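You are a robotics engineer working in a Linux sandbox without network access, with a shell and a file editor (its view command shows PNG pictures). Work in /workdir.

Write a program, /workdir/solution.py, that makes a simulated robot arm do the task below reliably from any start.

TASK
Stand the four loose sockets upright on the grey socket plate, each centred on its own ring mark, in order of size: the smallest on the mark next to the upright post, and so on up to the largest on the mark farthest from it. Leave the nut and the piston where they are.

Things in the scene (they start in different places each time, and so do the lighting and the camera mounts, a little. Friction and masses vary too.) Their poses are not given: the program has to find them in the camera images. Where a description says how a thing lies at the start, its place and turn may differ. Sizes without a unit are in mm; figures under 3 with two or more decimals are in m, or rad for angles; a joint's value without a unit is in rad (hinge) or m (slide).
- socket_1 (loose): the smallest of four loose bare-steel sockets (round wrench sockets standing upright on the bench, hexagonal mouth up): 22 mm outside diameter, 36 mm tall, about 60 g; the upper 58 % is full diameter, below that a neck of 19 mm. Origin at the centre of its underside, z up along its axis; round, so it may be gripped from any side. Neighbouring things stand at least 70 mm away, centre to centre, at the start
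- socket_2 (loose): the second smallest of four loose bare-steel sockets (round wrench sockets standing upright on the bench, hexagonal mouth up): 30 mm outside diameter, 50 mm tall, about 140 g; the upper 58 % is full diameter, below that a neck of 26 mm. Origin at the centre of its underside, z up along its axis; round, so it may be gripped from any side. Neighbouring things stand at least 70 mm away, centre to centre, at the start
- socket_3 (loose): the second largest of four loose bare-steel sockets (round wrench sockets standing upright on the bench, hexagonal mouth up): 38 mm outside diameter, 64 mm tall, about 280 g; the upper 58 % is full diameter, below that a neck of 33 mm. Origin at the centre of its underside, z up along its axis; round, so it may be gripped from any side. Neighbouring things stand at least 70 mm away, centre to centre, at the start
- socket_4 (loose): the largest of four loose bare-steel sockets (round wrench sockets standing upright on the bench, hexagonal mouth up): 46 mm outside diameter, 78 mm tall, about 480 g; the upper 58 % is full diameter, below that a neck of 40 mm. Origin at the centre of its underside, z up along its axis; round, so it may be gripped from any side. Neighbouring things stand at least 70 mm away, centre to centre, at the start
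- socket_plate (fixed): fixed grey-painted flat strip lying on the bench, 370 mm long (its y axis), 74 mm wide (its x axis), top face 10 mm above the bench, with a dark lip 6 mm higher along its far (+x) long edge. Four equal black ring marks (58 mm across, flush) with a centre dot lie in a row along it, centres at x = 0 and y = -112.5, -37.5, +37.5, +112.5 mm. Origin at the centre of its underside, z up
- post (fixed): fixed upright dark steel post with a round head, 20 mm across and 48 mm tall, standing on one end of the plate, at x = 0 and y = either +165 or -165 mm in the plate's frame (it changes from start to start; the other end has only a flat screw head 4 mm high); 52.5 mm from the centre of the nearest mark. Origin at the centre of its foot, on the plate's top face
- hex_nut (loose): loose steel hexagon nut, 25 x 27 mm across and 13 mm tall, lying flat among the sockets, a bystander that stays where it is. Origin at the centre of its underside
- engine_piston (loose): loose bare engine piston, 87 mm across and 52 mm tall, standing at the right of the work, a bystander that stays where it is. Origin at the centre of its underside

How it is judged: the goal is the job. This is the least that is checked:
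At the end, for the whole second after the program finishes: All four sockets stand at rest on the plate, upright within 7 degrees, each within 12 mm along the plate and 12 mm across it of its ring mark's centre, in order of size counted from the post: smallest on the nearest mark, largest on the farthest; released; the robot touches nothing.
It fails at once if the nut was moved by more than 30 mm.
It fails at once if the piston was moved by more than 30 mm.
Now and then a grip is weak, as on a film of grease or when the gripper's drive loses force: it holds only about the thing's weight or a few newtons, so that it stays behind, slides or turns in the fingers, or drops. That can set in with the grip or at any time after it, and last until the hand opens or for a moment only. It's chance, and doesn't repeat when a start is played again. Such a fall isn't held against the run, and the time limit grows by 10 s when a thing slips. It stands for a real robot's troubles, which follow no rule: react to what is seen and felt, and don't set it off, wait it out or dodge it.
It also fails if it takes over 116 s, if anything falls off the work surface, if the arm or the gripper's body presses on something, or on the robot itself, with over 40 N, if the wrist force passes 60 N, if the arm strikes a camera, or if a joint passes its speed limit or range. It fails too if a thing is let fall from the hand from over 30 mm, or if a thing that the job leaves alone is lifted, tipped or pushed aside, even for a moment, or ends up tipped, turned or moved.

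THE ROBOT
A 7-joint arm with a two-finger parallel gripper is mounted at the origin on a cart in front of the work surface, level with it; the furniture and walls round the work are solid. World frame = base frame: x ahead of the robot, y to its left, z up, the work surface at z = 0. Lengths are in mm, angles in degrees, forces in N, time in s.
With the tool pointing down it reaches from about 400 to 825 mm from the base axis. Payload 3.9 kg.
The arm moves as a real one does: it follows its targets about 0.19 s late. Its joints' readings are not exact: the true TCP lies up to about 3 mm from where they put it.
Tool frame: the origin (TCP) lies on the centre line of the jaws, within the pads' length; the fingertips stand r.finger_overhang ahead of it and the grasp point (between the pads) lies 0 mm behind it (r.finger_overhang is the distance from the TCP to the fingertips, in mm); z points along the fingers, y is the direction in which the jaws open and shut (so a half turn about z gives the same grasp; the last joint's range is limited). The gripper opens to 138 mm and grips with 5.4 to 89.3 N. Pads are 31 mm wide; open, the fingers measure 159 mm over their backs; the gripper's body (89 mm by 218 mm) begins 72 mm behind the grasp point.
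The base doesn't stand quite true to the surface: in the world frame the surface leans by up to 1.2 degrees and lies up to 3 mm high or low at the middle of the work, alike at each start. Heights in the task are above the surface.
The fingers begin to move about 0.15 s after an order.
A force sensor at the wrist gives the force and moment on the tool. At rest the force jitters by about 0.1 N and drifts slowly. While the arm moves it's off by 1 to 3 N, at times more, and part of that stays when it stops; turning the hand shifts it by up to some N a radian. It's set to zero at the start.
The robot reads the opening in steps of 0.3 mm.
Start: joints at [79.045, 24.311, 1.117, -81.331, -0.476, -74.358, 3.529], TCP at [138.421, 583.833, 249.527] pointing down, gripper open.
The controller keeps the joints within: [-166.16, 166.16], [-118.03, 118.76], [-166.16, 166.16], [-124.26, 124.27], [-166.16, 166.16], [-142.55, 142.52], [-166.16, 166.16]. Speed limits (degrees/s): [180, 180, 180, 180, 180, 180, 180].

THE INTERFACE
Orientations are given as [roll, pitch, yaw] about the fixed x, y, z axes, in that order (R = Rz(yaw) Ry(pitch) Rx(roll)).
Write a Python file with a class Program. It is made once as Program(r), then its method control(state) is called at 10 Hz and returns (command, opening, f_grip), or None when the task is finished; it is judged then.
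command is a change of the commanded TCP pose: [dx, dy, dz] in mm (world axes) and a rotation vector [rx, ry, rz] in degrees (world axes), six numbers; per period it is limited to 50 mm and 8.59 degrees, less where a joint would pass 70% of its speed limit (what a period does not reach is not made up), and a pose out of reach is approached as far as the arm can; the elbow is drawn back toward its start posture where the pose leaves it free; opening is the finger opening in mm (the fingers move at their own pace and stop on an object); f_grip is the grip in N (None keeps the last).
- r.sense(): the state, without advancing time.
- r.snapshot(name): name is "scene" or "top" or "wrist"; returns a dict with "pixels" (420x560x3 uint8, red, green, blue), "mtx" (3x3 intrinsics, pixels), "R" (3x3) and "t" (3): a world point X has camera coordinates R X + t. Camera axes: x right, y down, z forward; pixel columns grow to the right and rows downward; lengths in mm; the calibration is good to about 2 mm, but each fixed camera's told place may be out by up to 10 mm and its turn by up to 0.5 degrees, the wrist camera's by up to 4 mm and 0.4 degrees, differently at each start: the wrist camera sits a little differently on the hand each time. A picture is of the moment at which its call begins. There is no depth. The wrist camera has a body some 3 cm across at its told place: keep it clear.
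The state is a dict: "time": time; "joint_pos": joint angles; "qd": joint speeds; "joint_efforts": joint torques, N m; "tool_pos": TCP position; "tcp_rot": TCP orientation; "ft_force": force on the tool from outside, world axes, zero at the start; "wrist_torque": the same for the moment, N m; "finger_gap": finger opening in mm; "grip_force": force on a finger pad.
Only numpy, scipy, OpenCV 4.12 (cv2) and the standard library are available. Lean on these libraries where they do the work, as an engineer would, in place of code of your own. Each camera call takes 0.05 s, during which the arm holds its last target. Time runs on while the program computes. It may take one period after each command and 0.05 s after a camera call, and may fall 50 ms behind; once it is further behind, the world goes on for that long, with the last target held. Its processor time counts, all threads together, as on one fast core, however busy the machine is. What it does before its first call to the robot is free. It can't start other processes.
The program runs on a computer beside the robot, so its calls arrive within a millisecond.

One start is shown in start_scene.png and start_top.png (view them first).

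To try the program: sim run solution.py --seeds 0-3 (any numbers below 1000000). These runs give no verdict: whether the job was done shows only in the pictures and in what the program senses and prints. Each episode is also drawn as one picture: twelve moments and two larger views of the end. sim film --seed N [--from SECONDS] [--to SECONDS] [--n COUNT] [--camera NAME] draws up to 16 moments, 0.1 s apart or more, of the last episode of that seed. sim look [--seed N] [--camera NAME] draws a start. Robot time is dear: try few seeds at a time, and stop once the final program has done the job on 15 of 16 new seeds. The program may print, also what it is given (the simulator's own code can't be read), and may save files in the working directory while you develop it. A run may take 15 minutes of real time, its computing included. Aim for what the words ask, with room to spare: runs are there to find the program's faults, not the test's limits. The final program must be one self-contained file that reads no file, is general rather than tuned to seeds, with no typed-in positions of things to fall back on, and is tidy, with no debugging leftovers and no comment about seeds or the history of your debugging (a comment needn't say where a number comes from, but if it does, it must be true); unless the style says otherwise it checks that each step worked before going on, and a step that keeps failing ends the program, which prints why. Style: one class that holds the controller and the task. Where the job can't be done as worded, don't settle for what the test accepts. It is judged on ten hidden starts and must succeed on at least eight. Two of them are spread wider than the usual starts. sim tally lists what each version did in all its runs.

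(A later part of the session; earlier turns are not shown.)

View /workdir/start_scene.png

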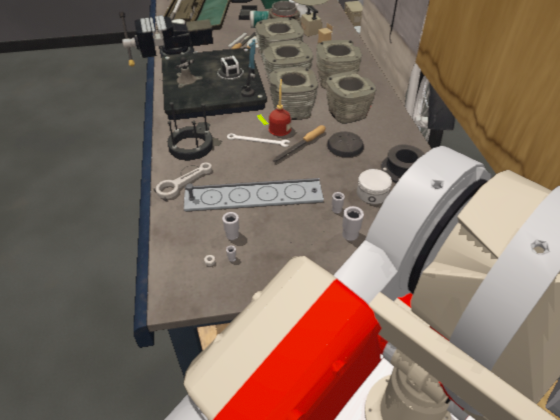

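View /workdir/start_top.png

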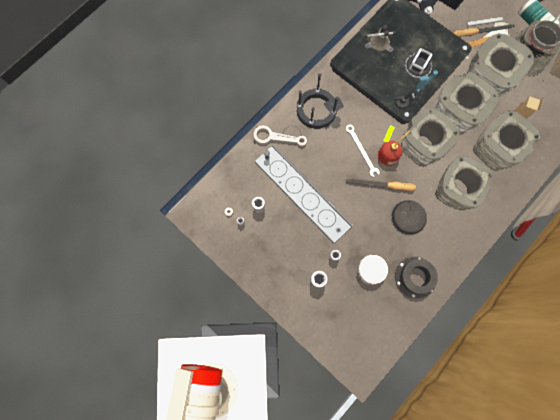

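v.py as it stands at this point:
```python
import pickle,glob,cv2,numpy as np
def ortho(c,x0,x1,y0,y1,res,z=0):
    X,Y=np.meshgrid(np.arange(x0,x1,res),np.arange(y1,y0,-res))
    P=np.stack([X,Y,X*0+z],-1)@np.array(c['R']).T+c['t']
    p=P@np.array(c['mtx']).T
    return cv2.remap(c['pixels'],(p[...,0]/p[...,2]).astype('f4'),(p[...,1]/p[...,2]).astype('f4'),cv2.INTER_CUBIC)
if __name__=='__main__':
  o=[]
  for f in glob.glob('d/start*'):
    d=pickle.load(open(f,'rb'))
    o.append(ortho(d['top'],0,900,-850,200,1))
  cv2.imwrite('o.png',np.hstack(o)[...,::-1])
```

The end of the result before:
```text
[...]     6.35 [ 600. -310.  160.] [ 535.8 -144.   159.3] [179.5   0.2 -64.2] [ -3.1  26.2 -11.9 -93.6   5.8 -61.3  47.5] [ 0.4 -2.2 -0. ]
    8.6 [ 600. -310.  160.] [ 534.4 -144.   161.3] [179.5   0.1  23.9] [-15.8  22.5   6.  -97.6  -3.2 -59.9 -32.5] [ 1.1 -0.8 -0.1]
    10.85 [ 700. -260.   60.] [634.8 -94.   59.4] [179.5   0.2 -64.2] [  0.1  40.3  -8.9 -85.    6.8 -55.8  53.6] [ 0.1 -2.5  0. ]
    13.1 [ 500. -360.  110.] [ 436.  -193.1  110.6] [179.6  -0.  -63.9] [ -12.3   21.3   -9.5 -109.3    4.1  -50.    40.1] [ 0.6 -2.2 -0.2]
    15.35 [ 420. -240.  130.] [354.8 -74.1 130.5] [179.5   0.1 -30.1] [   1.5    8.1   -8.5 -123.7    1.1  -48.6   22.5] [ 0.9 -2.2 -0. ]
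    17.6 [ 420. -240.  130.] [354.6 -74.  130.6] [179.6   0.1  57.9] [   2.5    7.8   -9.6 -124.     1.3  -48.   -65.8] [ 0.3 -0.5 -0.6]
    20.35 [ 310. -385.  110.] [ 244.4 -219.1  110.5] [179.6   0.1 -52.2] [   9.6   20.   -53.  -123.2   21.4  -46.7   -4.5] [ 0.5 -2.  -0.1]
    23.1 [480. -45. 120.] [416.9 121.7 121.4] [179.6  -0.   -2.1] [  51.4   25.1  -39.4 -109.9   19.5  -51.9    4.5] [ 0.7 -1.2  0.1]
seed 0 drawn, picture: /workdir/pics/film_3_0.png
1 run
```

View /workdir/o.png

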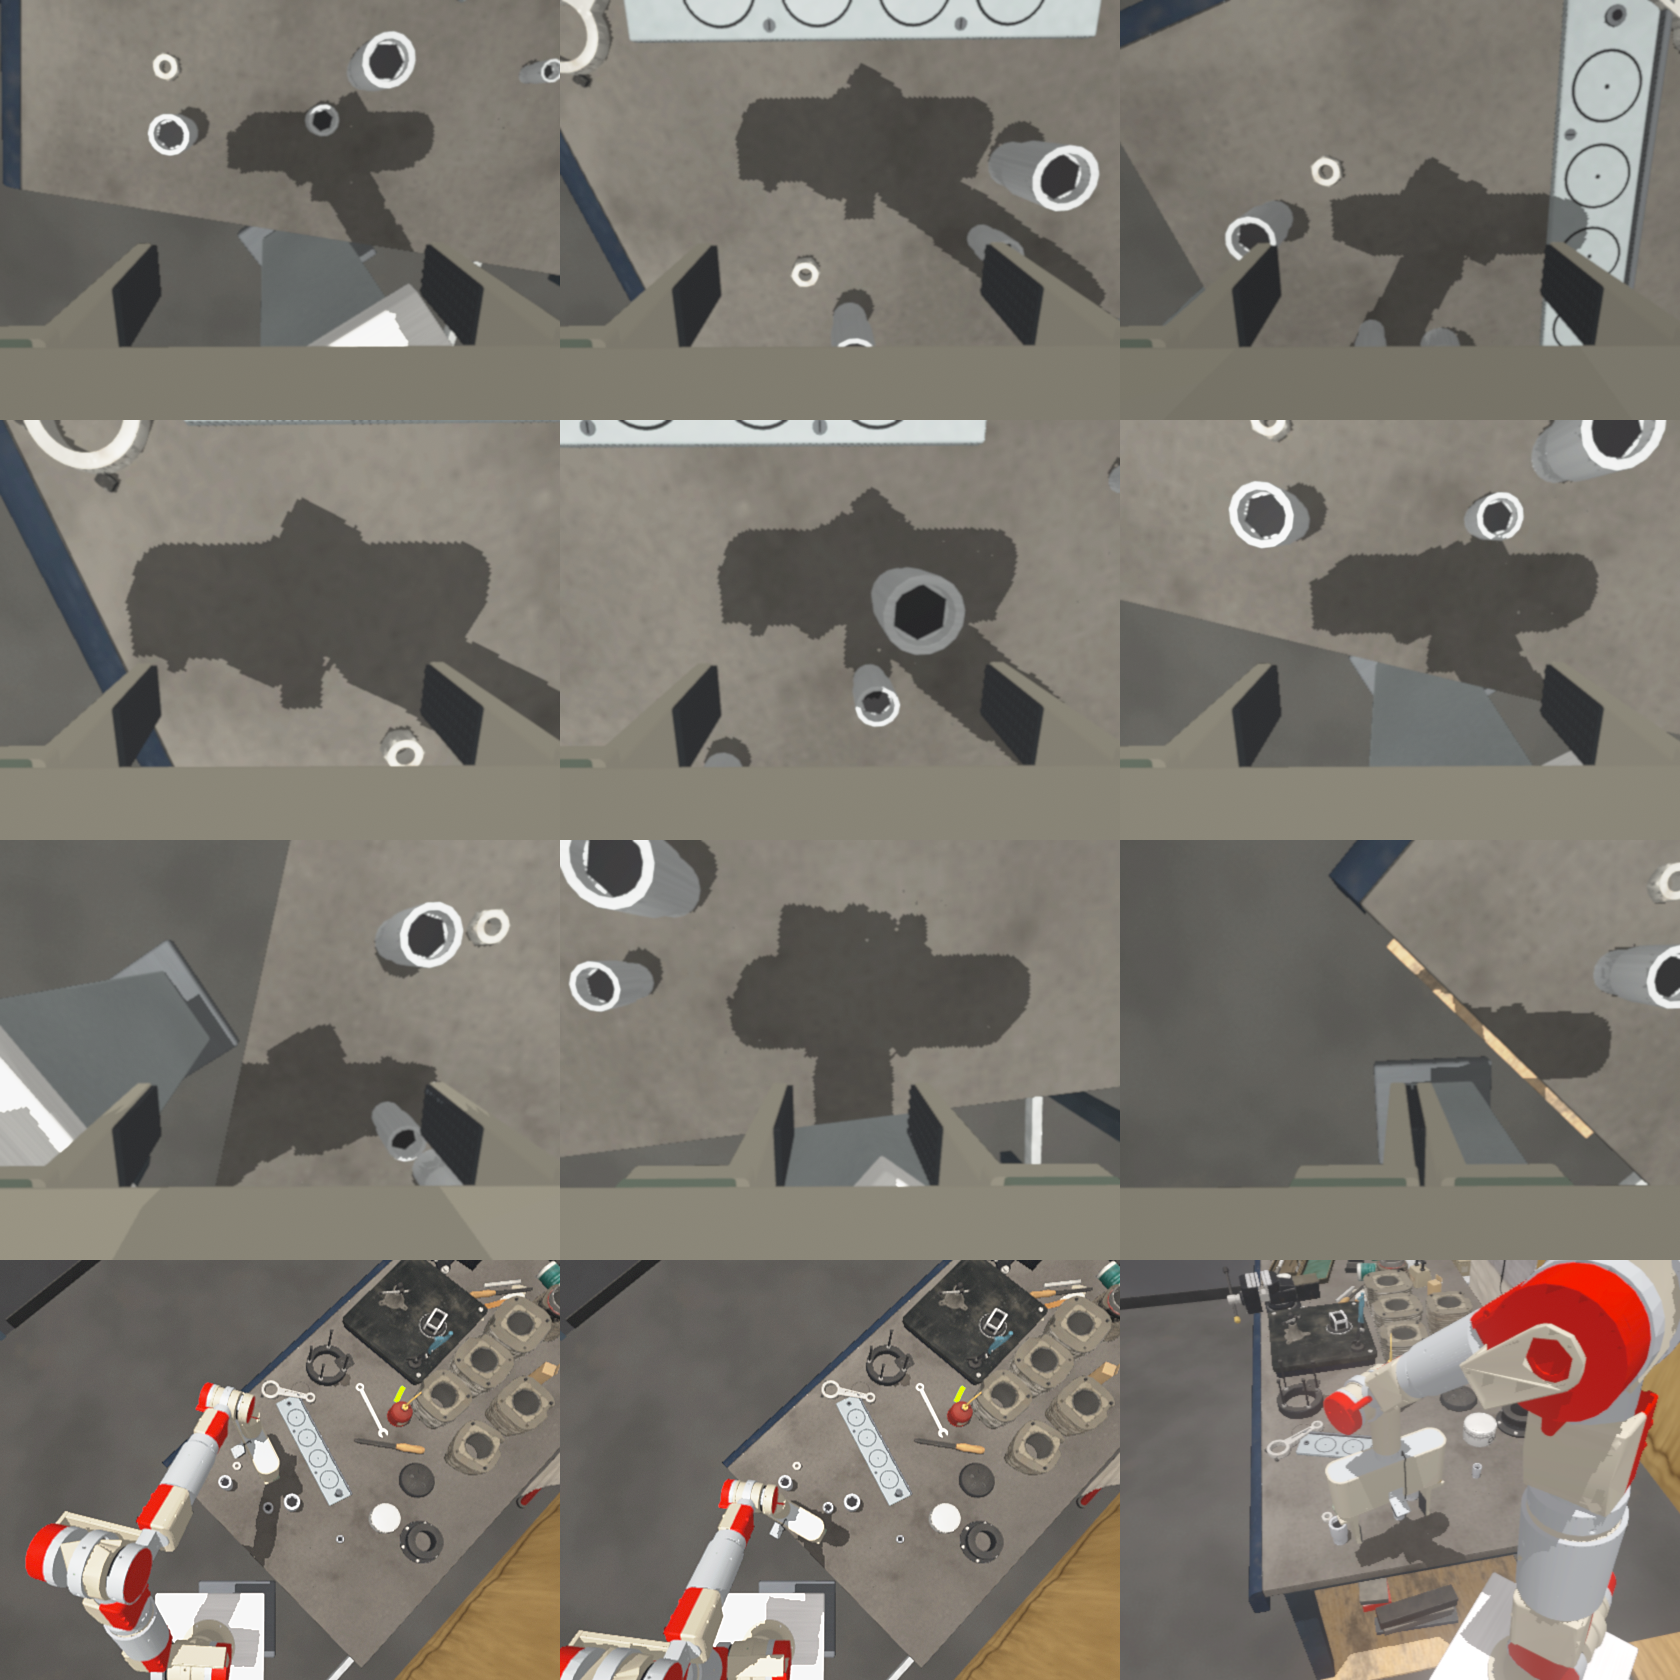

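```bash
cd /workdir; cat > t1.py <<'E'
import pickle,cv2,numpy as np,glob
from v import ortho
from scipy.spatial.transform import Rotation as Rot
np.set_printoptions(precision=2,suppress=True,linewidth=200)
L,P=pickle.load(open('d/probe.pkl','rb'))
for st,w,_,_ in P[:5]:
    R=Rot.from_euler('xyz',st['tcp_rot'],degrees=True)
    print(R.inv().apply(-w['R'].T@w['t']-st['tool_pos']),(R.inv()*Rot.from_matrix(w['R'].T)).as_euler('xyz',degrees=True))
for st,p in L[40:64]: print(round(st['time'],2),p,st['tool_pos'],st['ft_force'],abs(st['qd']).max().round(2))
print([round(st['finger_gap']) for st,p in L[-52:-36]])
T=[]
def o(c,x,y,z): T.append(ortho(c,x-40,x+40,y-40,y+40,.2,z))
o(P[4][1],425,-238,78);o(P[0][1],425,-238,78);o(P[5][1],485,-40,64);o(P[5][1],410,-168,50)
t=P[5][2]
d=pickle.load(open('d/start_81480256.pkl','rb'))['top']
o(d,420,-242,78);o(d,405,-170,50);o(d,312,-385,36);o(d,542,-72,13)
cv2.imwrite('o.png',np.vstack([np.hstack(T[:4]),np.hstack(T[4:])])[...,::-1])
E
python3 t1.py
```

View /workdir/o.png

```text
[  77.07   -8.72 -167.17] [-14.87   0.09  89.98]
[  77.07   -8.74 -167.17] [-14.87   0.09  89.98]
[  77.07   -8.76 -167.17] [-14.87   0.09  89.98]
[  77.07   -8.73 -167.15] [-14.87   0.09  89.98]
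[  77.07   -8.75 -167.17] [-14.87   0.09  89.98]
4.0 [ 430. -260.  250.] [366.27 -94.04 250.52] [ 0.34 -1.7  -0.25] 3.9
4.1 [ 431.86 -260.55  249.02] [366.26 -94.24 250.5 ] [ 0.54 -1.84 -0.11] 3.55
4.35 [ 437.35 -262.16  246.11] [365.26 -94.25 250.51] [ 0.75 -1.88 -0.36] 1.7
4.45 [ 446.23 -264.77  241.41] [365.4  -94.56 250.5 ] [ 1.02 -1.43 -0.55] 3.18
4.55 [ 458.12 -268.27  235.11] [365.7  -95.94 248.29] [ 0.96 -1.49 -0.12] 7.54
4.65 [ 472.5 -272.5  227.5] [368.79 -96.8  243.37] [-1.53 -1.41 -0.16] 12.21
4.75 [ 488.73 -277.27  218.91] [381.57 -99.74 238.93] [ 0.01 -3.12  0.87] 17.17
4.85 [ 506.12 -282.39  209.7 ] [ 395.37 -103.38  232.76] [ 0.82 -2.99 -0.52] 20.33
4.95 [ 523.88 -287.61  200.3 ] [ 409.89 -107.6   225.1 ] [ 0.9  -1.88  0.01] 22.67
5.05 [ 541.27 -292.73  191.09] [ 426.07 -112.29  216.56] [ 0.48 -2.67 -0.55] 24.12
5.15 [ 557.5 -297.5  182.5] [ 443.25 -117.34  207.48] [-2.2  -3.06 -1.81] 24.52
5.25 [ 571.88 -301.73  174.89] [ 461.48 -122.7   198.23] [ 0.45 -4.65  0.6 ] 23.92
5.35 [ 583.77 -305.23  168.59] [ 478.88 -127.85  189.31] [ 0.77 -2.29  0.96] 22.4
5.45 [ 592.65 -307.84  163.89] [ 494.21 -132.48  180.87] [ 0.2  -2.58  0.21] 20.05
5.55 [ 598.14 -309.45  160.98] [ 507.69 -136.5   173.53] [ 0.74 -1.81  1.18] 17.76
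5.65 [ 600. -310.  160.] [ 518.49 -139.69  167.64] [ 0.08 -2.52  0.21] 14.58
5.75 [ 600. -310.  160.] [ 526.58 -141.94  163.83] [ 1.2  -3.12  0.23] 10.34
5.85 [ 600. -310.  160.] [ 531.31 -143.06  161.71] [ 0.93 -2.65 -0.54] 6.37
5.95 [ 600. -310.  160.] [ 533.61 -142.82  160.87] [ 1.15 -2.56 -0.01] 4.24
6.05 [ 600. -310.  160.] [ 534.39 -143.14  160.64] [ 0.29 -2.36  0.11] 4.08
6.15 [ 600. -310.  160.] [ 534.76 -143.54  160.15] [ 0.24 -2.17 -0.21] 4.11
6.25 [ 600. -310.  160.] [ 535.22 -143.82  159.74] [ 0.1  -2.41 -0.35] 3.76
6.35 [ 600. -310.  160.] [ 535.75 -144.02  159.34] [ 0.37 -2.23 -0.02] 3.81
6.6 [ 600. -310.  160.] [ 536.62 -144.33  159.96] [ 0.11 -2.46 -0.17] 2.09
[138, 132, 108, 81, 63, 60, 60, 60, 60, 60, 60, 60, 60, 60, 60, 60]
```

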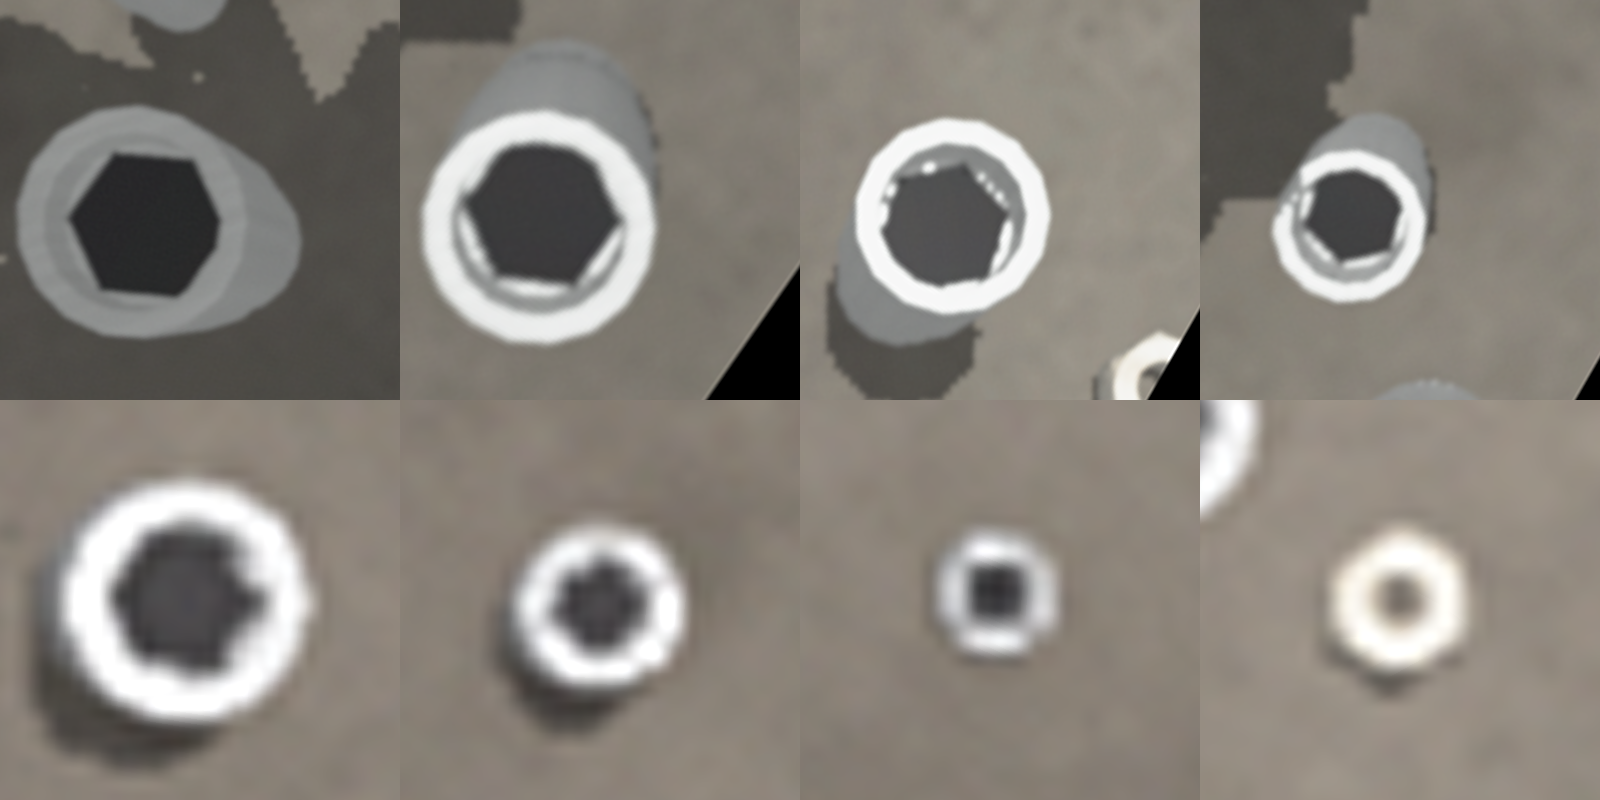

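```bash
cd /workdir; cat > solution.py <<'E'
"""Stand four sockets on the ring marks of the plate, the smallest next to the post.

The top camera gives the layout. The wrist camera, calibrated on the ring marks, refines it,
watches the socket in the hand and checks each result. Sockets are carried low, round the
other things. Lengths are in mm, angles in degrees, forces in N.
"""
import itertools

import cv2
import numpy as np
from scipy.optimize import least_squares, linear_sum_assignment
from scipy.sparse.csgraph import dijkstra
from scipy.spatial.transform import Rotation

SOCKETS = ("socket_1", "socket_2", "socket_3", "socket_4")
RADIUS = dict(zip(SOCKETS, (11.0, 15.0, 19.0, 23.0)), nut=13.5, piston=43.5, post=10.0)
HEIGHT = dict(zip(SOCKETS, (36.0, 50.0, 64.0, 78.0)), nut=13.0, piston=52.0, post=48.0)
GRIP_HEIGHT = dict(zip(SOCKETS, (20.0, 29.0, 38.0, 48.0)))
RIM_INNER = 0.78                    # inner edge of a socket's rim, as a share of its radius

PLATE_HALF = np.array([37.0, 185.0])
PLATE_TOP = 10.0
MARK_Y = np.array([-112.5, -37.5, 37.5, 112.5])
MARK_RADIUS = 29.0
POST_Y = 165.0

REACH = (380.0, 840.0)
PAD_HALF_WIDTH = 15.5
FINGER_THICKNESS = 10.5
BODY_SETBACK = 72.0
BODY_RADIUS = 118.0

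TRAVEL_HEIGHT = 120.0               # TCP over the bench; the fingertips clear everything
CARRY_LIFT = 19.0                   # a carried socket's underside over the bench
JAW_PLAY = 8.0                      # between each open pad and the socket
CLEARANCE = 10.0
FREE_SPEED, CARRY_SPEED, TOUCH_SPEED, TURN_SPEED = 280.0, 75.0, 9.0, 65.0
MAX_STEP, MAX_TURN = 45.0, 8.0      # per period
GRIP_FORCE = 25.0
TOUCH_FORCE, BUMP_FORCE = 3.0, 14.0
RIM_SCORE = 0.45
SLIP_SHIFT = 2.0
PLACE_TOLERANCE = 4.5
MAX_TRIES = 5
UP = np.array([0.0, 0.0, 1.0])


class Program:
    """Controller and task. The task's steps are generators that yield one command a period."""

    def __init__(self, r):
        cv2.setNumThreads(1)
        self.r = r
        self.state = None
        self.pos = self.rot = None          # commanded TCP pose
        self.opening = 138.0
        self.mount = np.zeros(6)            # wrist camera correction: shift, rotation vector
        self.plate = self.plate_axes = None  # centre of the top face; axes as columns
        self.where = {}                     # centre of each thing's underside
        self.marks = {}                     # each socket's goal
        self.steps = self.task()

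    def control(self, state):
        self.state = state
        try:
            return next(self.steps, None)
        except RuntimeError as error:
            print(f"Stopped at {state['time']:.1f} s: {error}")
            return None

    # ---------------------------------------------------------------- task

    def task(self):
        yield from self.retry(self.read_layout, "the top camera does not show all the things")
        yield from self.wait(0.5)
        self.pos, self.rot = self.measured_pose()
        yield from self.swing_to(self.azimuth(self.plate))
        yield from self.survey_plate()
        tries = dict.fromkeys(SOCKETS, 0)
        while pending := [name for name in SOCKETS if self.error(name) > PLACE_TOLERANCE]:
            name = min(pending, key=lambda each: self.route(each)[1])
            tries[name] += 1
            if tries[name] > MAX_TRIES:
                raise RuntimeError(f"{name} is not on its mark after {MAX_TRIES} tries")
            yield from self.transfer(name)
        print("Done; mm off the marks:", [round(self.error(name), 1) for name in SOCKETS])

    def retry(self, attempt, complaint):
        """Repeat a measurement until it gives a result."""
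        for _ in range(3):
            result = attempt()
            if result is not None:
                return result
            yield from self.wait(0.2)
        raise RuntimeError(complaint)

    def survey_plate(self):
        """View the plate with the hand turned three ways: calibrate, and find the post."""
        rough = self.plate.copy()
        across = self.azimuth(self.plate_axes[:, 0])
        views = []
        for turn, height, back in ((-65, 200, 70), (0, 190, 40), (65, 150, 60)):
            yaw = across + turn
            yield from self.move(rough + height * UP - back * self.heading(yaw), self.down(yaw))
            yield from self.settle()
            views.append((yield from self.retry(
                self.view_marks, "the wrist camera does not show the ring marks")))
        self.calibrate(views)
        for name, point in self.where.items():
            self.where[name] = self.on_floor(point + self.plate - rough)
        side = self.post_side(self.corrected(views[1][0], self.mount))
        self.where["post"] = self.from_plate([0, side * POST_Y, 0])
        self.marks = {name: self.from_plate([0, -side * y, 0]) for name, y in zip(SOCKETS, MARK_Y)}

    def transfer(self, name):
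        """One try at bringing a socket to its mark. Ends above it, knowing where it stands."""
        path, cost = self.route(name)
        yaw = self.clear_yaw(name, path[0], self.yaw_along(path[1] - path[0], path[0]))
        self.opening = 2 * (RADIUS[name] + JAW_PLAY)
        yield from self.move(self.over_bench(path[0], TRAVEL_HEIGHT), self.down(yaw))
        yield from self.locate(name)
        if np.linalg.norm(self.where[name] - path[0]) > CLEARANCE:
            return
        held = yield from self.grasp(name)
        if held is None:
            print(f"{name}: no proper grip")
        else:
            grip_height = self.state["tool_pos"][2] - self.where[name][2]
            lift = CARRY_LIFT if np.isfinite(cost) else CARRY_LIFT + max(HEIGHT.values())
            if not (yield from self.carry(name, held, path[1:], grip_height + lift)):
                print(f"{name}: slipped or met resistance at {self.state['time']:.1f} s")
                yield from self.leave_plate_edge(name)
            yield from self.set_down(grip_height)
        yield from self.release(name)
        self.where[name] = self.on_floor(self.pos)
        yield from self.locate(name)

    def locate(self, name):
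        """Measure where a socket stands, from above."""
        yield from self.settle()
        self.where[name] = yield from self.retry(
            lambda: self.find_standing(name, 60), f"{name} is not seen standing")

    def grasp(self, name):
        """Grip a standing socket; returns its rim's centre in the tool frame, or None."""
        foot = self.where[name]
        tallest = max(point[2] + HEIGHT[other] for other, point in self.where.items()
                      if np.linalg.norm(point - foot) < BODY_RADIUS + RADIUS[other])
        height = max(GRIP_HEIGHT[name], tallest + CLEARANCE - BODY_SETBACK - foot[2])
        above = HEIGHT[name] + self.r.finger_overhang + CLEARANCE
        yield from self.move(foot + above * UP, speed=150)
        yield from self.settle()
        if not (yield from self.move(foot + height * UP, speed=60, watch=self.force_watch())):
            return None
        yield from self.settle()
        yield from self.set_jaws(0)
        if abs(self.state["finger_gap"] - 2 * RADIUS[name]) > 3:
            return None
        return self.rim_in_hand(name, np.array([0, 0, height - HEIGHT[name]]))

    def carry(self, name, held, waypoints, height):
        """Take the held socket over its mark; False as soon as it slips or meets resistance.

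        One pad leads and the other follows, so that the socket cannot swing between them.
        """
        unhindered = self.force_watch()

        def secure():
            rim = self.rim_in_hand(name, held)
            return (rim is not None and np.linalg.norm(rim - held) < SLIP_SHIFT and unhindered()
                    and self.state["finger_gap"] > 2 * RADIUS[name] - 3)

        def go(point, yaw, speed=CARRY_SPEED):
            return self.move(self.over_bench(point, height), self.down(yaw), speed, secure)

        if not (yield from go(self.pos, self.yaw(), 40)):
            return False
        for point in waypoints:
            yaw = self.yaw()
            if np.linalg.norm((point - self.pos)[:2]) > 2 * CLEARANCE:
                yaw = self.clear_yaw(name, self.pos, self.yaw_along(point - self.pos, point))
            if not ((yield from go(self.pos, yaw)) and (yield from go(point, yaw))):
                return False
        yaw = self.clear_yaw(name, self.pos, self.yaw())
        if not (yield from go(self.marks[name] - held[0] * self.heading(yaw), yaw)):
            return False
        yield from self.settle()
        return secure()

    def leave_plate_edge(self, name):
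        """Shift the held socket so that it is wholly over the plate or wholly beside it."""
        local = self.to_plate(self.pos)
        beyond = np.abs(local[:2]) - PLATE_HALF
        axis = np.argmax(beyond)
        if abs(beyond[axis]) < RADIUS[name]:
            shift = np.copysign(RADIUS[name] + 3, beyond[axis])
            local[axis] = np.copysign(PLATE_HALF[axis] + shift, local[axis])
            yield from self.move(self.from_plate(local), speed=30, watch=self.force_watch())
        yield from self.settle()

    def set_down(self, grip_height):
        """Lower until the socket bears on what is under it; a loose one gives no force."""
        goal = self.on_floor(self.pos) + (grip_height - 5) * UP
        free = self.state["ft_force"][2]
        yield from self.move(goal, speed=TOUCH_SPEED,
                             watch=lambda: self.state["ft_force"][2] - free < TOUCH_FORCE)

    def release(self, name):
        yield from self.set_jaws(2 * (RADIUS[name] + JAW_PLAY))
        if self.state["finger_gap"] < self.opening - 3:
            raise RuntimeError("the gripper does not open")
        yield from self.move(self.over_bench(self.pos, TRAVEL_HEIGHT), speed=150)

    # ---------------------------------------------------------------- planning

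    def obstacles(self, name):
        """Centres and radii of all things but the named one."""
        others = [other for other in self.where if other != name]
        return (np.array([self.where[other][:2] for other in others]),
                np.array([RADIUS[other] for other in others]))

    def route(self, name):
        """Waypoints of the shortest low way to a socket's mark, and its cost.

        If the socket is hemmed in: the straight line, at infinite cost.
        """
        centres, radii = self.obstacles(name)
        lip = self.from_plate([[PLATE_HALF[0], y, 0] for y in np.linspace(-1, 1, 20) * PLATE_HALF[1]])
        swept = np.hypot(RADIUS[name] + FINGER_THICKNESS, PAD_HALF_WIDTH)
        keep_off = radii + swept + CLEARANCE
        ring = np.array([self.heading(angle)[:2] for angle in range(0, 360, 20)])
        corners = np.vstack([centre + scale * distance * ring for scale in (1.08, 1.45)
                             for centre, distance in zip(centres, keep_off)])
        near_side = (corners - self.plate[:2]) @ self.plate_axes[:2, 0] < -PLATE_HALF[0]
        corners = corners[near_side & (np.linalg.norm(corners, axis=1) > REACH[0])]
        nodes = np.vstack([self.where[name][:2], self.marks[name][:2], corners])

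        centres = np.vstack([centres, lip[:, :2]])
        keep_off = np.r_[keep_off, np.full(len(lip), RADIUS[name] + CLEARANCE)]
        legs = nodes[None] - nodes[:, None]
        length = np.linalg.norm(legs, axis=2) + 1e-6
        cost = length + 100                 # a corner takes about as long as this much travel
        for centre, distance in zip(centres, keep_off):
            towards = centre - nodes
            share = np.clip(np.einsum("ijk,ik->ij", legs, towards) / length ** 2, 0, 1)
            gap = np.linalg.norm(share[..., None] * legs - towards[:, None], axis=2)
            needed = np.full(len(nodes), distance)
            needed[:2] = np.minimum(distance, np.linalg.norm(towards[:2], axis=1) - 1)
            cost[gap < np.minimum.outer(needed, needed)] = np.inf
        total, following = dijkstra(cost, indices=1, return_predecessors=True)
        order = [0] if np.isfinite(total[0]) else [0, 1]
        while order[-1] != 1:
            order.append(following[order[-1]])
        return [self.on_floor(nodes[index]) for index in order], total[0]

    def finger_room(self, name, point, yaw):
        """Distance from the open fingers to the nearest other thing."""
        centres, radii = self.obstacles(name)
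        axes = np.array([self.heading(yaw)[:2], self.heading(yaw + 90)[:2]])
        half = [PAD_HALF_WIDTH, RADIUS[name] + JAW_PLAY + FINGER_THICKNESS]
        outside = np.maximum(np.abs((centres - point[:2]) @ axes.T) - half, 0)
        return np.min(np.linalg.norm(outside, axis=1) - radii)

    def clear_yaw(self, name, point, wanted):
        """The yaw nearest to the wanted one at which the open fingers have room."""
        yaws = [wanted + turn for turn in sorted(range(-90, 91, 5), key=abs)
                if self.wrist_allows(wanted + turn, point)]
        return max(yaws, key=lambda yaw: min(self.finger_room(name, point, yaw), CLEARANCE))

    def yaw_along(self, direction, point):
        """The nearest yaw at which the jaws shut along a direction."""
        yaws = [self.azimuth(direction) + turn for turn in (-90, 90)]
        return min((yaw for yaw in yaws if self.wrist_allows(yaw, point)),
                   key=lambda yaw: abs(self.wrap(yaw - self.yaw())))

    def wrist_allows(self, yaw, point):
        return abs(self.wrap(yaw - self.azimuth(point))) < 125

    # ---------------------------------------------------------------- motion

    def command(self, pos, rot):
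        """One period's command toward a pose, within the per-period limits."""
        shift, turn = pos - self.pos, (rot * self.rot.inv()).as_rotvec(degrees=True)
        share = 1 / max(1, np.linalg.norm(shift) / MAX_STEP, np.linalg.norm(turn) / MAX_TURN)
        self.pos = self.pos + share * shift
        self.rot = Rotation.from_rotvec(share * turn, degrees=True) * self.rot
        return share * np.r_[shift, turn], self.opening, GRIP_FORCE

    def wait(self, seconds):
        for _ in range(round(seconds * 10)):
            yield self.command(self.pos, self.rot)

    @staticmethod
    def profile(seconds):
        """Progress per period of a move that takes this long at full speed, with ramps added."""
        speed = np.convolve(np.ones(max(1, int(np.ceil(seconds * 10)))), [1, 2, 2, 1])
        return np.cumsum(speed) / speed.sum()

    def move(self, pos, rot=None, speed=FREE_SPEED, watch=None):
        """Straight move. If watch() turns false, halts where the arm is and returns False."""
        start, start_rot = self.pos, self.rot
        turn = np.zeros(3) if rot is None else (rot * start_rot.inv()).as_rotvec(degrees=True)
        seconds = max(np.linalg.norm(pos - start) / speed, np.linalg.norm(turn) / TURN_SPEED)
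        for share in self.profile(seconds):
            yield self.command(start + share * (pos - start),
                               Rotation.from_rotvec(share * turn, degrees=True) * start_rot)
            if watch and not watch():
                yield self.command(self.measured_pose()[0], self.rot)
                return False
        return True

    def swing_to(self, azimuth):
        """Turn the whole arm about the base."""
        start, start_rot = self.pos, self.rot
        angle = self.wrap(azimuth - self.azimuth(start))
        arc = np.radians(abs(angle)) * np.linalg.norm(start[:2])
        for share in self.profile(arc / (10 * MAX_STEP)):
            turn = Rotation.from_euler("z", share * angle, degrees=True)
            yield self.command(turn.apply(start), turn * start_rot)

    def settle(self):
        """Wait for the arm to arrive, and make up for any part of a command that was dropped."""
        for _ in range(3):
            for period in range(12):
                yield from self.wait(0.1)
                pos, rot = self.measured_pose()
                off = np.linalg.norm(pos - self.pos)
                turned = np.degrees((rot * self.rot.inv()).magnitude())
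                if period >= 2 and turned < 1 and off < (1 if period < 8 else 2):
                    return
            goal = self.pos, self.rot
            self.pos, self.rot = pos, rot
            yield from self.move(*goal, speed=40, watch=self.force_watch())
        raise RuntimeError("the arm does not reach its target")

    def set_jaws(self, opening):
        """Order an opening and wait for the fingers to stop."""
        self.opening = opening
        yield from self.wait(0.3)
        for _ in range(15):
            gap = self.state["finger_gap"]
            yield from self.wait(0.1)
            if abs(self.state["finger_gap"] - gap) < 0.4:
                return

    def force_watch(self):
        start = np.array(self.state["ft_force"])
        return lambda: np.linalg.norm(self.state["ft_force"] - start) < BUMP_FORCE

    def measured_pose(self):
        state = self.r.sense()
        return (np.array(state["tool_pos"], float),
                Rotation.from_euler("xyz", state["tcp_rot"], degrees=True))

    # ---------------------------------------------------------------- top camera

    def read_layout(self):
        """Rough places of the plate and the loose things; None if one is not found."""
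        picture = self.r.snapshot("top")
        if not self.find_plate(picture):
            return None
        names = SOCKETS + ("nut", "piston")
        maps = [self.match_thing(picture, name) for name in names]
        spots = []                          # image places where anything matches well
        for score, points in maps:
            for pixel in self.project(picture, points[self.peaks(score, 4)]):
                if all(np.linalg.norm(pixel - spot) > 10 for spot in spots):
                    spots.append(pixel)
        fit, found = np.zeros((len(names), len(spots))), {}
        for row, (score, points) in enumerate(maps):
            points, score = points[score > 0.3], score[score > 0.3]
            pixels = self.project(picture, points)
            for column, spot in enumerate(spots):
                near = score * (np.linalg.norm(pixels - spot, axis=1) <= 10)
                if near.any():
                    fit[row, column], found[row, column] = near.max(), points[near.argmax()]
        rows, columns = linear_sum_assignment(fit, maximize=True)
        if len(rows) < len(names) or fit[rows, columns].min() < 0.5:
            return None
        self.where = {names[row]: self.on_floor(found[row, column])
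                      for row, column in zip(rows, columns)}
        return self.where

    def find_plate(self, picture):
        """Search the arm's reach for four ring marks in a row."""
        score, points = self.match_marks(picture, np.array([REACH[1] / 2, 0, PLATE_TOP]),
                                         (REACH[1] / 2 + 60, REACH[1] + 60), 2.0, blur=1.8)
        rings = points[self.peaks(score, 12)]
        best = 5.0
        for first, last in itertools.combinations(rings, 2):
            centre, along = (first + last) / 2, (last - first) / np.linalg.norm(last - first)
            row = centre + MARK_Y[:, None] * along
            misfit = np.linalg.norm(row[:, None] - rings, axis=2).min(axis=1).max()
            if misfit < best:
                across = np.cross(along, UP)
                yaw = self.azimuth(across * np.sign(across @ centre))
                best, self.plate, self.plate_axes = misfit, centre, self.plate_frame(yaw, 0)
        return best < 5.0

    def match_thing(self, picture, name):
        """Likeness to a thing's bright top, over the bench on the robot's side of the plate."""
        radius = RADIUS[name]
        bore = {"nut": [(6, 0)], "piston": []}.get(name, [(0.66 * radius, -0.6)])
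        score, points = self.match_discs(picture, np.r_[self.plate[:2], HEIGHT[name]], (540, 540),
                                         1.5, [(radius + 5, 0), (radius, 1)] + bore, blur=1.7)
        local, distance = self.to_plate(points), np.linalg.norm(points[..., :2], axis=2)
        allowed = (np.abs(local[..., :2]) > PLATE_HALF).any(axis=2) & (local[..., 0] < 200)
        allowed &= (distance > REACH[0] - 60) & (distance < REACH[1])
        return score * allowed, points

    # ---------------------------------------------------------------- wrist camera

    def wrist_picture(self):
        return self.corrected(self.r.snapshot("wrist"), self.mount)

    @staticmethod
    def corrected(picture, mount):
        turn = Rotation.from_rotvec(mount[3:], degrees=True).as_matrix()
        return dict(picture, R=turn @ picture["R"], t=turn @ picture["t"] + mount[:3])

    def view_marks(self):
        """A picture with the plate-y and the pixel of each mark seen; None if too few are."""
        picture = self.r.snapshot("wrist")
        seen = []
        for y in MARK_Y:
            score, points = self.match_marks(picture, self.from_plate([0, y, 0]), (66, 66), 0.4, 0.8)
            if score.max() > 0.45:
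                seen.append((y, self.project(picture, points[self.peaks(score, 1)][0])))
        return (picture, seen) if len(seen) >= 2 else None

    def calibrate(self, views):
        """Fit the wrist camera's mount and the plate's pose to the marks seen."""
        spread = np.array([2.3, 2.3, 2.3, 0.25, 0.25, 0.25])

        def residuals(x):
            along = self.plate_frame(*x[9:])[:, 1]
            misses = [self.project(self.corrected(picture, x[:6]), x[6:9] + y * along) - pixel
                      for picture, seen in views for y, pixel in seen]
            return np.r_[np.ravel(misses), x[:6] / spread, (x[8] - PLATE_TOP) / 3, x[10] / 0.8]

        guess = np.r_[self.mount, self.plate, self.azimuth(self.plate_axes[:, 0]), 0]
        fit = least_squares(residuals, guess, loss="soft_l1", f_scale=2)
        if np.median(np.abs(fit.fun)) > 2.5:
            raise RuntimeError("the views of the plate do not agree")
        self.mount, self.plate, self.plate_axes = fit.x[:6], fit.x[6:9], self.plate_frame(*fit.x[9:])

    def post_side(self, picture):
        """+1 or -1: the end at which something dark stands up in front of the plate's paint."""
        grey = cv2.cvtColor(picture["pixels"], cv2.COLOR_RGB2GRAY)

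        def brightness(xs, side):
            points = [[x, side * POST_Y, z] for x in xs for z in range(8, 30, 2)]
            return np.median([cv2.getRectSubPix(grey, (1, 1), tuple(pixel))
                              for pixel in self.project(picture, self.from_plate(points))])

        low, high = (brightness((-5, 0, 5), side) / brightness((-26, -20, 20, 26), side)
                     for side in (-1, 1))
        if abs(low - high) < 0.1:
            raise RuntimeError("cannot tell at which end the post stands")
        return 1 if high < low else -1

    def find_rim(self, picture, name, guess, search):
        """Centre of a socket's level rim, at the guess's height and near it; or None."""
        radius, step = RADIUS[name], 0.4
        grey, points = self.rectify(picture, guess, (search + radius + 2,) * 2, step)
        shade = cv2.GaussianBlur(np.log(grey + 10), (0, 0), 1.0)
        slopes = [cv2.Sobel(shade, cv2.CV_32F, *order) / (8 * step) for order in ((1, 0), (0, 1))]
        strength = np.hypot(*slopes) + 0.03     # faint edges in shadow count almost in full
        half = int((radius + 2) / step)
        y, x = np.mgrid[-half:half + 1, -half:half + 1] * step
        distance = np.hypot(x, y) + 1e-6
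        edges = (0.6 * np.exp(-((distance - RIM_INNER * radius) / 0.5) ** 2)
                 - np.exp(-((distance - radius) / 0.5) ** 2))
        edges /= np.abs(edges).sum()
        score = sum(cv2.matchTemplate(slope / strength, np.float32(edges * part / distance),
                                      cv2.TM_CCORR) for slope, part in zip(slopes, (x, y)))
        _, best, _, (column, row) = cv2.minMaxLoc(score)
        return points[row + half, column + half] if best > RIM_SCORE else None

    def find_standing(self, name, search):
        """Foot of a socket that stands near where it was last known, or None."""
        picture, last = self.wrist_picture(), self.where[name]
        for level in (0, PLATE_TOP):
            guess = self.over_bench(last, level + HEIGHT[name])
            rim = self.find_rim(picture, name, guess, search)
            if rim is not None and self.is_over_plate(rim) == bool(level):
                return self.on_floor(rim)
        return None

    def rim_in_hand(self, name, expected):
        """Centre of the held socket's rim in the tool frame, or None."""
        pos, rot = self.measured_pose()
        rim = self.find_rim(self.wrist_picture(), name, pos + rot.apply(expected), 8)
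        return None if rim is None else rot.inv().apply(rim - pos)

    # ---------------------------------------------------------------- image tools

    @staticmethod
    def project(picture, points):
        image = (points @ np.transpose(picture["R"]) + picture["t"]) @ np.transpose(picture["mtx"])
        return image[..., :2] / image[..., 2:]

    def rectify(self, picture, centre, half, step):
        """Grey plan view of a level patch, and the world point of each of its pixels."""
        x, y = np.meshgrid(np.arange(-half[0], half[0], step), np.arange(-half[1], half[1], step))
        points = centre + np.dstack([x, y, np.zeros_like(x)])
        grey = np.float32(cv2.cvtColor(picture["pixels"], cv2.COLOR_RGB2GRAY))
        return cv2.remap(grey, np.float32(self.project(picture, points)), None, cv2.INTER_LINEAR,
                         borderMode=cv2.BORDER_REPLICATE), points

    def match_discs(self, picture, centre, half, step, discs, blur):
        """Correlate a level patch with concentric discs (radius, shade), the widest first."""
        grey, points = self.rectify(picture, centre, half, step)
        size = int(discs[0][0] / step)
        distance = np.hypot(*np.mgrid[-size:size + 1, -size:size + 1]) * step
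        template = np.zeros_like(distance)
        for radius, shade in discs:
            template += (shade - template) * np.clip((radius - distance) / step + 0.5, 0, 1)
        template = cv2.GaussianBlur(np.float32(template), (0, 0), blur / step)
        return cv2.matchTemplate(grey, template, cv2.TM_CCOEFF_NORMED), points[size:-size, size:-size]

    def match_marks(self, picture, centre, half, step, blur):
        """Likeness to a ring mark, on thin dark lines only, so that shadows do not count."""
        lines = cv2.morphologyEx(picture["pixels"], cv2.MORPH_BLACKHAT, np.ones((7, 7), np.uint8))
        discs = [(MARK_RADIUS + 3, 0), (MARK_RADIUS, 1), (MARK_RADIUS - 2, 0), (2, 1)]
        return self.match_discs(dict(picture, pixels=lines), centre, half, step, discs, blur)

    @staticmethod
    def peaks(score, count):
        """Rows and columns of the highest local maxima."""
        rows, columns = np.nonzero((score == cv2.dilate(score, np.ones((15, 15)))) & (score > 0))
        best = np.argsort(-score[rows, columns])[:count]
        return rows[best], columns[best]

    # ---------------------------------------------------------------- geometry

    @staticmethod
    def plate_frame(yaw, slope):
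        return Rotation.from_euler("xz", [slope, yaw], degrees=True).as_matrix()

    def from_plate(self, local):
        return self.plate + np.asarray(local) @ self.plate_axes.T

    def to_plate(self, points):
        return (points - self.plate) @ self.plate_axes

    def over_bench(self, point, height):
        normal = self.plate_axes[:, 2]
        rise = -(point[:2] - self.plate[:2]) @ normal[:2] / normal[2]
        return np.r_[point[:2], self.plate[2] - PLATE_TOP + rise + height]

    def is_over_plate(self, point):
        local = self.to_plate(self.over_bench(point, PLATE_TOP))
        return bool(np.all(np.abs(local[:2]) < PLATE_HALF))

    def on_floor(self, point):
        """The point on the plate or on the bench that lies under a point."""
        return self.over_bench(point, PLATE_TOP if self.is_over_plate(point) else 0)

    def error(self, name):
        return float(np.linalg.norm((self.where[name] - self.marks[name])[:2]))

    def yaw(self):
        return self.azimuth(self.rot.apply([1, 0, 0]))

    @staticmethod
    def down(yaw):
        return Rotation.from_euler("xyz", [180, 0, yaw], degrees=True)

    @staticmethod
    def heading(angle):
        return np.array([np.cos(np.radians(angle)), np.sin(np.radians(angle)), 0.0])

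    @staticmethod
    def azimuth(vector):
        return np.degrees(np.arctan2(vector[1], vector[0]))

    @staticmethod
    def wrap(angle):
        return (angle + 180) % 360 - 180
E
cat > t2.py <<'E'
import pickle,cv2,numpy as np,glob,time,solution as S
np.set_printoptions(precision=2,suppress=True,linewidth=200)
lsa=S.linear_sum_assignment
def f(fit,**k):
    r,c=lsa(fit,**k); g=fit.copy(); g[r,c]=0; print(fit[r,c],g.max(1)); return r,c
S.linear_sum_assignment=f
C=[pickle.load(open(f,'rb'))['top'] for f in glob.glob('d/start*')]
C+=[dict(C[0],pixels=cv2.imread(f)[...,::-1].copy()) for f in sorted(glob.glob('d/top_*'))+['start_top.png']]
class R:
    def snapshot(s,n): return s.c
I=[]
for c in C:
    r=R();r.c=c;p=S.Program(r);t=time.time();w=p.read_layout();print(round(time.time()-t,2),p.plate,w is not None)
    im=c['pixels'].copy()
    for n,q in (w or {}).items(): cv2.putText(im,n[-1] if n[0]=='s' else n[0],tuple(p.project(c,q).astype(int)+[9,0]),0,.5,(255,255,0))
    if p.plate is not None:
      for y in S.MARK_Y: cv2.circle(im,tuple(p.project(c,p.from_plate([0,y,0])).astype(int)),2,(255,0,0),-1)
    I.append(cv2.resize(im[100:380,160:460],None,fx=1.3,fy=1.3))
cv2.imwrite('o.png',np.vstack([np.hstack(I[k:k+5]) for k in (0,5,10)])[...,::-1])
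E
python3 t2.py
```

View /workdir/o.png

```text
[0.94 0.88 0.94 0.92 0.97 0.99] [0.7  0.72 0.55 0.57 0.78 0.5 ]
0.52 [ 598. -310.   10.] True
[0.86 0.93 0.93 0.94 0.97 0.99] [0.76 0.76 0.53 0.6  0.72 0.62]
0.47 [ 593. -192.   10.] True
[0.85 0.92 0.94 0.93 0.96 0.98] [0.67 0.71 0.59 0.52 0.66 0.51]
0.45 [ 630. -262.   10.] True
[0.88 0.94 0.96 0.97 0.8  0.98] [0.64 0.74 0.54 0.64 0.77 0.5 ]
0.45 [ 536. -351.   10.] True
[0.83 0.87 0.9  0.91 0.96 0.97] [0.66 0.72 0.63 0.43 0.85 0.5 ]
0.45 [ 546. -280.   10.] True
[0.85 0.9  0.94 0.89 0.98 0.99] [0.73 0.79 0.56 0.59 0.9  0.51]
0.45 [ 640. -275.   10.] True
[0.77 0.9  0.92 0.94 0.93 0.97] [0.73 0.75 0.59 0.57 0.63 0.5 ]
0.44 [ 581. -297.   10.] True
[0.83 0.88 0.87 0.92 0.96 0.99] [0.68 0.75 0.55 0.44 0.87 0.51]
0.46 [ 586. -310.   10.] True
[0.89 0.95 0.9  0.94 0.96 0.99] [0.7  0.75 0.53 0.59 0.61 0.48]
0.43 [ 604. -269.   10.] True
[0.81 0.89 0.9  0.91 0.97 0.98] [0.66 0.74 0.62 0.44 0.76 0.58]
0.43 [ 610. -265.   10.] True
[0.84 0.88 0.9  0.94 0.97 0.98] [0.68 0.75 0.54 0.46 0.8  0.49]
0.44 [ 609. -291.   10.] True
[0.83 0.9  0.9  0.9  0.98 0.98] [0.73 0.77 0.49 0.48 0.67 0.51]
0.43 [ 621. -243.   10.] True
[0.86 0.9  0.89 0.91 0.96 0.99] [0.65 0.76 0.63 0.43 0.8  0.49]
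0.43 [ 565. -253.   10.] True
[0.85 0.9  0.89 0.92 0.97 0.98] [0.67 0.73 0.57 0.49 0.84 0.49]
0.43 [ 611. -317.   10.] True
[0.84 0.94 0.95 0.96 0.94 0.98] [0.73 0.77 0.62 0.52 0.64 0.54]
0.43 [ 581. -277.   10.] True
```

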